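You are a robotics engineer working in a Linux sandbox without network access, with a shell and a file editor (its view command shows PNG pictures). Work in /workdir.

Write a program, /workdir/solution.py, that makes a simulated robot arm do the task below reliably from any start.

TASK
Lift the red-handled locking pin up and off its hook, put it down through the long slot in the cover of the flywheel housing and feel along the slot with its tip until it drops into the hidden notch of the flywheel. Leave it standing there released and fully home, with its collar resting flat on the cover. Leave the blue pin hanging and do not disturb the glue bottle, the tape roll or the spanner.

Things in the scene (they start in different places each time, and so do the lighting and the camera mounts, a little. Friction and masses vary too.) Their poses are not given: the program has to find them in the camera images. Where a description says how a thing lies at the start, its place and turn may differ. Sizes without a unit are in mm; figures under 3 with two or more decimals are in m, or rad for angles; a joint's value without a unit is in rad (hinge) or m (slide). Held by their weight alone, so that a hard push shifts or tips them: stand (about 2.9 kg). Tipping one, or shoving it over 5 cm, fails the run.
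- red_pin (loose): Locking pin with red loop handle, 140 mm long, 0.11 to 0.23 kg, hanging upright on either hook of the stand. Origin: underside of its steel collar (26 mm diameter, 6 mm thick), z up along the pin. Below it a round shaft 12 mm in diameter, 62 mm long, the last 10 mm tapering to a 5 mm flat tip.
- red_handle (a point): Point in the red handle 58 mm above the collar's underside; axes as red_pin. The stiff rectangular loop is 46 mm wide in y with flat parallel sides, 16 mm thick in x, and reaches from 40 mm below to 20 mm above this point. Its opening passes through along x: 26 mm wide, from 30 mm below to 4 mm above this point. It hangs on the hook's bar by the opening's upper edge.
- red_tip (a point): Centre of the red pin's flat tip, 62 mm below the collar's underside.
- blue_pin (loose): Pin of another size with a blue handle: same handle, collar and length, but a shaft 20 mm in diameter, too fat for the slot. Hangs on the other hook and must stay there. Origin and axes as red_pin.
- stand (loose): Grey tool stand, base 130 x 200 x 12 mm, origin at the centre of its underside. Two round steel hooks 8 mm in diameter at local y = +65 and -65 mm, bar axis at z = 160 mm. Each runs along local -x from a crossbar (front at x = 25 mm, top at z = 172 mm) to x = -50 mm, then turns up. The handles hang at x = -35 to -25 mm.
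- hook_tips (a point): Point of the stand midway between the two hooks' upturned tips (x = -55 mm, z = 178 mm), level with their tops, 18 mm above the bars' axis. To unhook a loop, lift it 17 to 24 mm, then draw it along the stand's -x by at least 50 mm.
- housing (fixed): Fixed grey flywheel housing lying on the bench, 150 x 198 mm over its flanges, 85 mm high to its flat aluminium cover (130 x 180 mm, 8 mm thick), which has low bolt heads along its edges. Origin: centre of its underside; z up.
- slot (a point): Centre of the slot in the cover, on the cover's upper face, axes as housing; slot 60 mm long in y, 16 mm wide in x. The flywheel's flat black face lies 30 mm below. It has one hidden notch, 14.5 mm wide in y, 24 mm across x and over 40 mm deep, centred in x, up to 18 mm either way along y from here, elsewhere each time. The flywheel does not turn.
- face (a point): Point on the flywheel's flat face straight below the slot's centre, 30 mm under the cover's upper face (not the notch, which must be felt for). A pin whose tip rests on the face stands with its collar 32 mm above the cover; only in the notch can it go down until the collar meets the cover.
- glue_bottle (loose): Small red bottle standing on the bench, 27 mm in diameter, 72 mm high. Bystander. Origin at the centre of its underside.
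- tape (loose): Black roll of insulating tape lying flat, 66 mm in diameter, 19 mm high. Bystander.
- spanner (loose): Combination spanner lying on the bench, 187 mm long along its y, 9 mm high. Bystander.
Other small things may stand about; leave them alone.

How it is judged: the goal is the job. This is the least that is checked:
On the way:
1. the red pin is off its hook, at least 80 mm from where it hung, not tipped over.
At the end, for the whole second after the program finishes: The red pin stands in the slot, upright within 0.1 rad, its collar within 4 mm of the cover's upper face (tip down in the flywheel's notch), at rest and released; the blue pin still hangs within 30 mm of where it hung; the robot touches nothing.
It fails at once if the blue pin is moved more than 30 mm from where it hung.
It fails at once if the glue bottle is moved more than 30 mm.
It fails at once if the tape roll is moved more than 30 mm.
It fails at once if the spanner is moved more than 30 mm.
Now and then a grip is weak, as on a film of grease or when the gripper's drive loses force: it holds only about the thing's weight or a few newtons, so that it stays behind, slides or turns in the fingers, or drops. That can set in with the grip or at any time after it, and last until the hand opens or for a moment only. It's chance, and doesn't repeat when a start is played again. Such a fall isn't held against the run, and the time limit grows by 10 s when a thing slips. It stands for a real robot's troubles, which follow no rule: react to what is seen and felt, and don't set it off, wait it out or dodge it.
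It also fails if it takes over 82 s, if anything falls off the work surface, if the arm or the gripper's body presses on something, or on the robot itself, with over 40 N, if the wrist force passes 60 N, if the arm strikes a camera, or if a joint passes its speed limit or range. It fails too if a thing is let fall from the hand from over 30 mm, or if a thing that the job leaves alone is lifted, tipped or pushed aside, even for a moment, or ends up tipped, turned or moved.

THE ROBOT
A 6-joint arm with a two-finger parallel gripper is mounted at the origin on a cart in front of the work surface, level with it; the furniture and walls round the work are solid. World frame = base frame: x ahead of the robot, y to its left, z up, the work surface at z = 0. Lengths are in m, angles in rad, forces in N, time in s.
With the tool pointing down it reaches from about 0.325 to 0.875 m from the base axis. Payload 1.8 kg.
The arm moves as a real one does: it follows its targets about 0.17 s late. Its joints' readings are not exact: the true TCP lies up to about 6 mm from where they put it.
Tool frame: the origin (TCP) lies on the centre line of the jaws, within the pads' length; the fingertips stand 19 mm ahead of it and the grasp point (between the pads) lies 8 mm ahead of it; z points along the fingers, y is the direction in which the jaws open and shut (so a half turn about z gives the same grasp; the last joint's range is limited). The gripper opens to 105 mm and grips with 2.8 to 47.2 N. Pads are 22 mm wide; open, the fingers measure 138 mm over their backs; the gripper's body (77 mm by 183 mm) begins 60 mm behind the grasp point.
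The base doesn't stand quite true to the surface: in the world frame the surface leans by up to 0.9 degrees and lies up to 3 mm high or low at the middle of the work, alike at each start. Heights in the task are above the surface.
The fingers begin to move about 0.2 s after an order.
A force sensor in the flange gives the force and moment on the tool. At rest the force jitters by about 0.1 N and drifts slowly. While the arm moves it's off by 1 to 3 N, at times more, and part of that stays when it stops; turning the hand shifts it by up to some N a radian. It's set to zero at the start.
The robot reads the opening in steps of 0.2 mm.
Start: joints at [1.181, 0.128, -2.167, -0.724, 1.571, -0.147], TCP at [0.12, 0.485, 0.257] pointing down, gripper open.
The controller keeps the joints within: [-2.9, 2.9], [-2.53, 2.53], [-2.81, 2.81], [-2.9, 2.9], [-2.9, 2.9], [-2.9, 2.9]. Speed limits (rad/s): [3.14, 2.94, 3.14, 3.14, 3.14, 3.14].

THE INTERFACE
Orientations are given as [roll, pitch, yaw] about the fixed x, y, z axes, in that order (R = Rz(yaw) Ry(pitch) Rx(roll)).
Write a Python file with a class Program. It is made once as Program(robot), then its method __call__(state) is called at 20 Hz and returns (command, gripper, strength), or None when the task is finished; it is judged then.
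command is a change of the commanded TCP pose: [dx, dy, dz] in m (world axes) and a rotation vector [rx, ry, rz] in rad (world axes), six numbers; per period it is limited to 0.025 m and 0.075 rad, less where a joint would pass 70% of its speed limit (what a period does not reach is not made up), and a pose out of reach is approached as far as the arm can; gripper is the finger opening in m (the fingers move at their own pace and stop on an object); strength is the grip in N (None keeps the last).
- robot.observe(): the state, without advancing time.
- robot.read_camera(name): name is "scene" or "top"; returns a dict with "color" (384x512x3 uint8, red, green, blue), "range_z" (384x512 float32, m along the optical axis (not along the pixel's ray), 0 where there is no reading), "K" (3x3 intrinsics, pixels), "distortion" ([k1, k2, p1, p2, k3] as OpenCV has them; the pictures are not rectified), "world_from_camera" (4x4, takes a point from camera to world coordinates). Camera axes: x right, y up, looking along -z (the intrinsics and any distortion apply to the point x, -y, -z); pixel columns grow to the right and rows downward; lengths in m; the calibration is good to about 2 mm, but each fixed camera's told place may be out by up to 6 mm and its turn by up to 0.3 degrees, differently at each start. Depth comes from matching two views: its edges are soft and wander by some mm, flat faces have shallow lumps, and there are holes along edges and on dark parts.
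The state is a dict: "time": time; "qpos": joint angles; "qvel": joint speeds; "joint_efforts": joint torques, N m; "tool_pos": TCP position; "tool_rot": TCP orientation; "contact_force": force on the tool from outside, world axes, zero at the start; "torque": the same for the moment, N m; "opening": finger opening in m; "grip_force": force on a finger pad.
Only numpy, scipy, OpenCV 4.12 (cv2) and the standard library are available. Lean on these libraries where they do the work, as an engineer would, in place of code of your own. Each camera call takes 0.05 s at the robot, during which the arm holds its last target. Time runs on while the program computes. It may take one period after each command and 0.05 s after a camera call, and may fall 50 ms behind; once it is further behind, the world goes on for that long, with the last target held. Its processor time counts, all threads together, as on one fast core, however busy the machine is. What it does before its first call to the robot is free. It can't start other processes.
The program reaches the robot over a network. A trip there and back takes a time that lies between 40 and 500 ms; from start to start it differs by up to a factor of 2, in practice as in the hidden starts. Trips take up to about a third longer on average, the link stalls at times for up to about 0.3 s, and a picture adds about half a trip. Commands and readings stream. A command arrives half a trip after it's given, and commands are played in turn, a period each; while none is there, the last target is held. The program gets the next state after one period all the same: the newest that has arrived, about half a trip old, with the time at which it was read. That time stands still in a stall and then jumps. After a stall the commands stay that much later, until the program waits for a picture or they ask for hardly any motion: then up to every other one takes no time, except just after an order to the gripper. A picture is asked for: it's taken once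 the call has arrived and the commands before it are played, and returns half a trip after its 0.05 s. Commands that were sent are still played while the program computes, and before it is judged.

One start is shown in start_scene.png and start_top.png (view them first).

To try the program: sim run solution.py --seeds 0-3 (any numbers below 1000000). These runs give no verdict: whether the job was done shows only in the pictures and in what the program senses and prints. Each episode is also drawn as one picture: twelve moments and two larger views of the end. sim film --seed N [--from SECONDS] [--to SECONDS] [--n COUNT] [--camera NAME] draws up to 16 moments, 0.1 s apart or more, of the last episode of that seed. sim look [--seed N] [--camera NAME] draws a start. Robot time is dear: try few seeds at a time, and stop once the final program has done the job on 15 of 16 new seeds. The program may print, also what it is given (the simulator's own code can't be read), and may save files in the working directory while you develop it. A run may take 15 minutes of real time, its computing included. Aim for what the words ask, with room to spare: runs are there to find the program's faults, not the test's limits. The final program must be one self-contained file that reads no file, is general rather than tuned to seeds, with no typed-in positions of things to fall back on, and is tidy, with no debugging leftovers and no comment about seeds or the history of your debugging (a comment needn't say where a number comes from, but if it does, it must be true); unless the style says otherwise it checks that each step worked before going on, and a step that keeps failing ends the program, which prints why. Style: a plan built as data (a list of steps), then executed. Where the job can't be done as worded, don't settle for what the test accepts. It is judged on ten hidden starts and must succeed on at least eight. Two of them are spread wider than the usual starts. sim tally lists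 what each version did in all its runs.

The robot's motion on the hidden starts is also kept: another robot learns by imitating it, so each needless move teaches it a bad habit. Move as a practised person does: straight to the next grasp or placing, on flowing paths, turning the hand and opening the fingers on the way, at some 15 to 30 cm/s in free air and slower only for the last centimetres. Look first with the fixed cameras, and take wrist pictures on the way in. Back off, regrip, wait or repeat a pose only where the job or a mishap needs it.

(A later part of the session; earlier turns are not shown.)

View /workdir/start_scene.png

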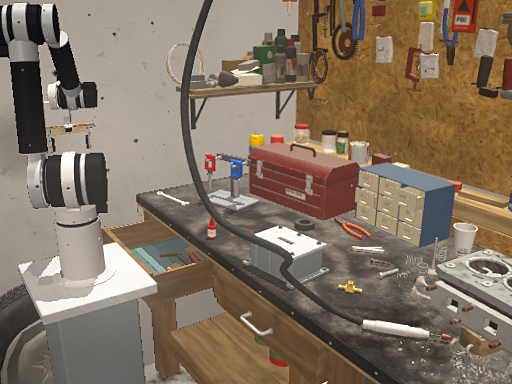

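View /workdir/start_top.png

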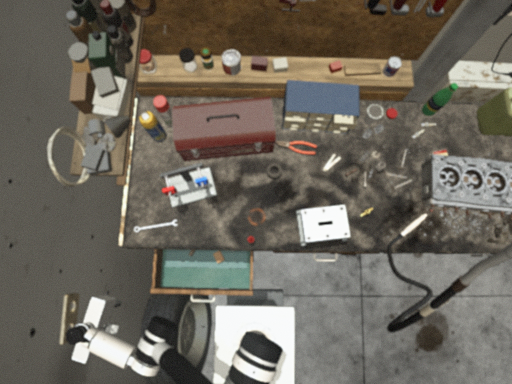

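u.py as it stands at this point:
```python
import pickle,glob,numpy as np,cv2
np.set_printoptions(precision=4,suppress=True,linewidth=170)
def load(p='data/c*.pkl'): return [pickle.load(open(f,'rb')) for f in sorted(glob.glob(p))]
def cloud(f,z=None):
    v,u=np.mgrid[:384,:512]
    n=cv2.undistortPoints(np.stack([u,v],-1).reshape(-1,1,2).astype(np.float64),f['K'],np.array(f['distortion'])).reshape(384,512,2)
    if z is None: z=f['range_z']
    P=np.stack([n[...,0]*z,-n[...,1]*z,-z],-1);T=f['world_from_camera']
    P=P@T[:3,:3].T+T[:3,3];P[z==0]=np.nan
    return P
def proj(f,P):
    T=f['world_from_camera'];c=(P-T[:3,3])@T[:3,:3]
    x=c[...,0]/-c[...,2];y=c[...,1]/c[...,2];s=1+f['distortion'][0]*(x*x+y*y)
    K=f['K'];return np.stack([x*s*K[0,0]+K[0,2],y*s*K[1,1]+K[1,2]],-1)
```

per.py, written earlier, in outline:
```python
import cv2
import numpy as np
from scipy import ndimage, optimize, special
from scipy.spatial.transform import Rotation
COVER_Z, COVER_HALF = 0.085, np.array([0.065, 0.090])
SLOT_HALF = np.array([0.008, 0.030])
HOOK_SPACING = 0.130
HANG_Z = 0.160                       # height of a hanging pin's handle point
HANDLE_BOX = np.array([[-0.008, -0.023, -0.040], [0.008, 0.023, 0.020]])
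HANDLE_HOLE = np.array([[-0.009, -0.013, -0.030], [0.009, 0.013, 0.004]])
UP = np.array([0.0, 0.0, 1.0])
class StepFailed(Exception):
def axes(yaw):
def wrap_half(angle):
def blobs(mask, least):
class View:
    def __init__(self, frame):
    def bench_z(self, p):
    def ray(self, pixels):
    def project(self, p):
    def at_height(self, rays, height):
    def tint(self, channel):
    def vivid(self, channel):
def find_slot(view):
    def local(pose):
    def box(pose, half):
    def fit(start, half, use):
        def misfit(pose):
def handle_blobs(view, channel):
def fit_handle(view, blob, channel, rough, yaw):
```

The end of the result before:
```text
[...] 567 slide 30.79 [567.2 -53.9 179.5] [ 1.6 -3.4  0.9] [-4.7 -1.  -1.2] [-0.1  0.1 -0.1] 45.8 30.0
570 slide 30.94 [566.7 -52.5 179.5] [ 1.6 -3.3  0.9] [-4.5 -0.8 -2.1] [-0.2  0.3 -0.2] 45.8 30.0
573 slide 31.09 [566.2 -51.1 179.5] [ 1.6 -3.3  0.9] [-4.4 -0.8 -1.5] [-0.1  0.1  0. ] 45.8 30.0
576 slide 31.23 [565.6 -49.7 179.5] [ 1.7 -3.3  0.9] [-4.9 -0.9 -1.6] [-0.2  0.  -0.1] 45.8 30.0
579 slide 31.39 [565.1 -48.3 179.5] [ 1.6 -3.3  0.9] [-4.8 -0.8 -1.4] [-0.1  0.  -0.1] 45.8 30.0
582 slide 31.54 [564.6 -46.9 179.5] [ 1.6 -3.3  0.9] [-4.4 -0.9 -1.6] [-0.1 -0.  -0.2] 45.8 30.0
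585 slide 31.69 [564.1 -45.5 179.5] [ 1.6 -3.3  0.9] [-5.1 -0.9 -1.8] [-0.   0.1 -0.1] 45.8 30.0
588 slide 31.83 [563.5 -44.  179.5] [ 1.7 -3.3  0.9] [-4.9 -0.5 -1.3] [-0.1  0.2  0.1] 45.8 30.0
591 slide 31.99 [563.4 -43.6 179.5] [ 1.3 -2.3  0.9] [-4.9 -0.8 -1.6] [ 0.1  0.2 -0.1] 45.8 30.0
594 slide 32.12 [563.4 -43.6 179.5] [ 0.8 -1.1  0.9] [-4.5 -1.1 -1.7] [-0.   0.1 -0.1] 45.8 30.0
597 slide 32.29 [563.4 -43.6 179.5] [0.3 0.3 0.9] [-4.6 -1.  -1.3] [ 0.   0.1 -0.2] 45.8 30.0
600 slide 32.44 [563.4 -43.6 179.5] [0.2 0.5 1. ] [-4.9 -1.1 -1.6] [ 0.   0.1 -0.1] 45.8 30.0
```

View /workdir/pics/film_8_0.png

```bash
cd /workdir; cat > p.py <<'E'
from u import *
from per import *
rows=[]
for log,pics in load('data/e*.pkl')[-2:]:
  row=[]
  for tag,c,f,st in pics[2:]:
    if c!='scene' or tag=='slide':continue
    v=View(f);p=st['tool_pos'];u0,v0=np.round(v.project(p)).astype(int)-[28,35]
    im=cv2.resize(f['color'][v0:v0+95,u0:u0+56,::-1],None,fx=7,fy=7,interpolation=cv2.INTER_CUBIC)
    for q in(p,p-UP*.123): cv2.drawMarker(im,tuple(((v.project(q)-[u0,v0]+.5)*7).astype(int).tolist()),(0,255,0),markerSize=8)
    row.append(im);print(tag,st['tool_rot'],st['qpos'])
  rows.append(np.hstack(row))
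cv2.imwrite('pics/inhand.png',np.vstack(rows))
E
python3 p.py
```

View /workdir/pics/inhand.png

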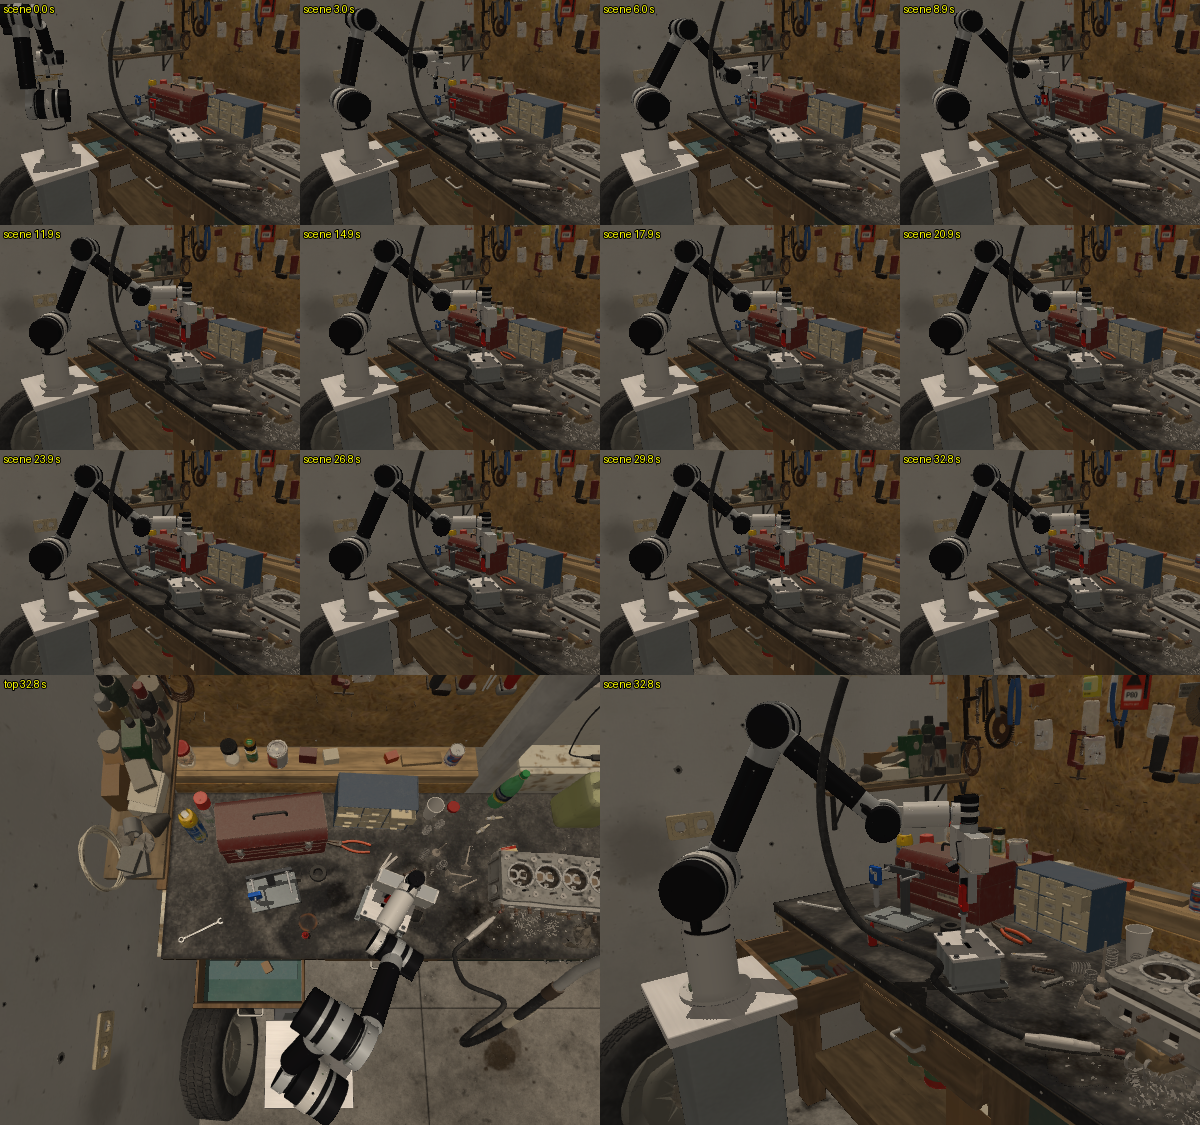

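```text
reach [ 3.141  -0.0026  0.2087] [-0.0082  0.6003 -1.837  -0.8691  1.5708 -0.2169]
close [ 3.1411 -0.0025  0.2088] [-0.0082  0.6003 -1.8371 -0.8691  1.5709 -0.217 ]
lift [ 3.1413 -0.0018  0.2088] [-0.0082  0.5616 -1.8226 -0.8153  1.5709 -0.217 ]
hover [ 3.1412 -0.0021 -0.3971] [-0.6238  0.4844 -1.7631 -0.6789  1.5709 -0.2267]
press [ 3.1407 -0.0079 -0.397 ] [-0.6237  0.5209 -1.7861 -0.7441  1.5717 -0.2267]
reach [-3.1414 -0.0025  0.3194] [ 0.4004  0.6635 -1.7165 -0.8117  1.5708  0.081 ]
close [ 3.1406 -0.0025  0.3194] [ 0.4004  0.6635 -1.7166 -0.8117  1.5696  0.081 ]
lift [ 3.1406 -0.0021  0.3194] [ 0.4004  0.6274 -1.7028 -0.7614  1.5696  0.081 ]
hover [-3.1415 -0.0019  0.3559] [-0.2505  0.3627 -1.9806 -0.7741  1.5719 -0.6064]
press [ 3.1379 -0.0064  0.3559] [-0.2505  0.4672 -2.0315 -0.9352  1.5714 -0.6064]
```

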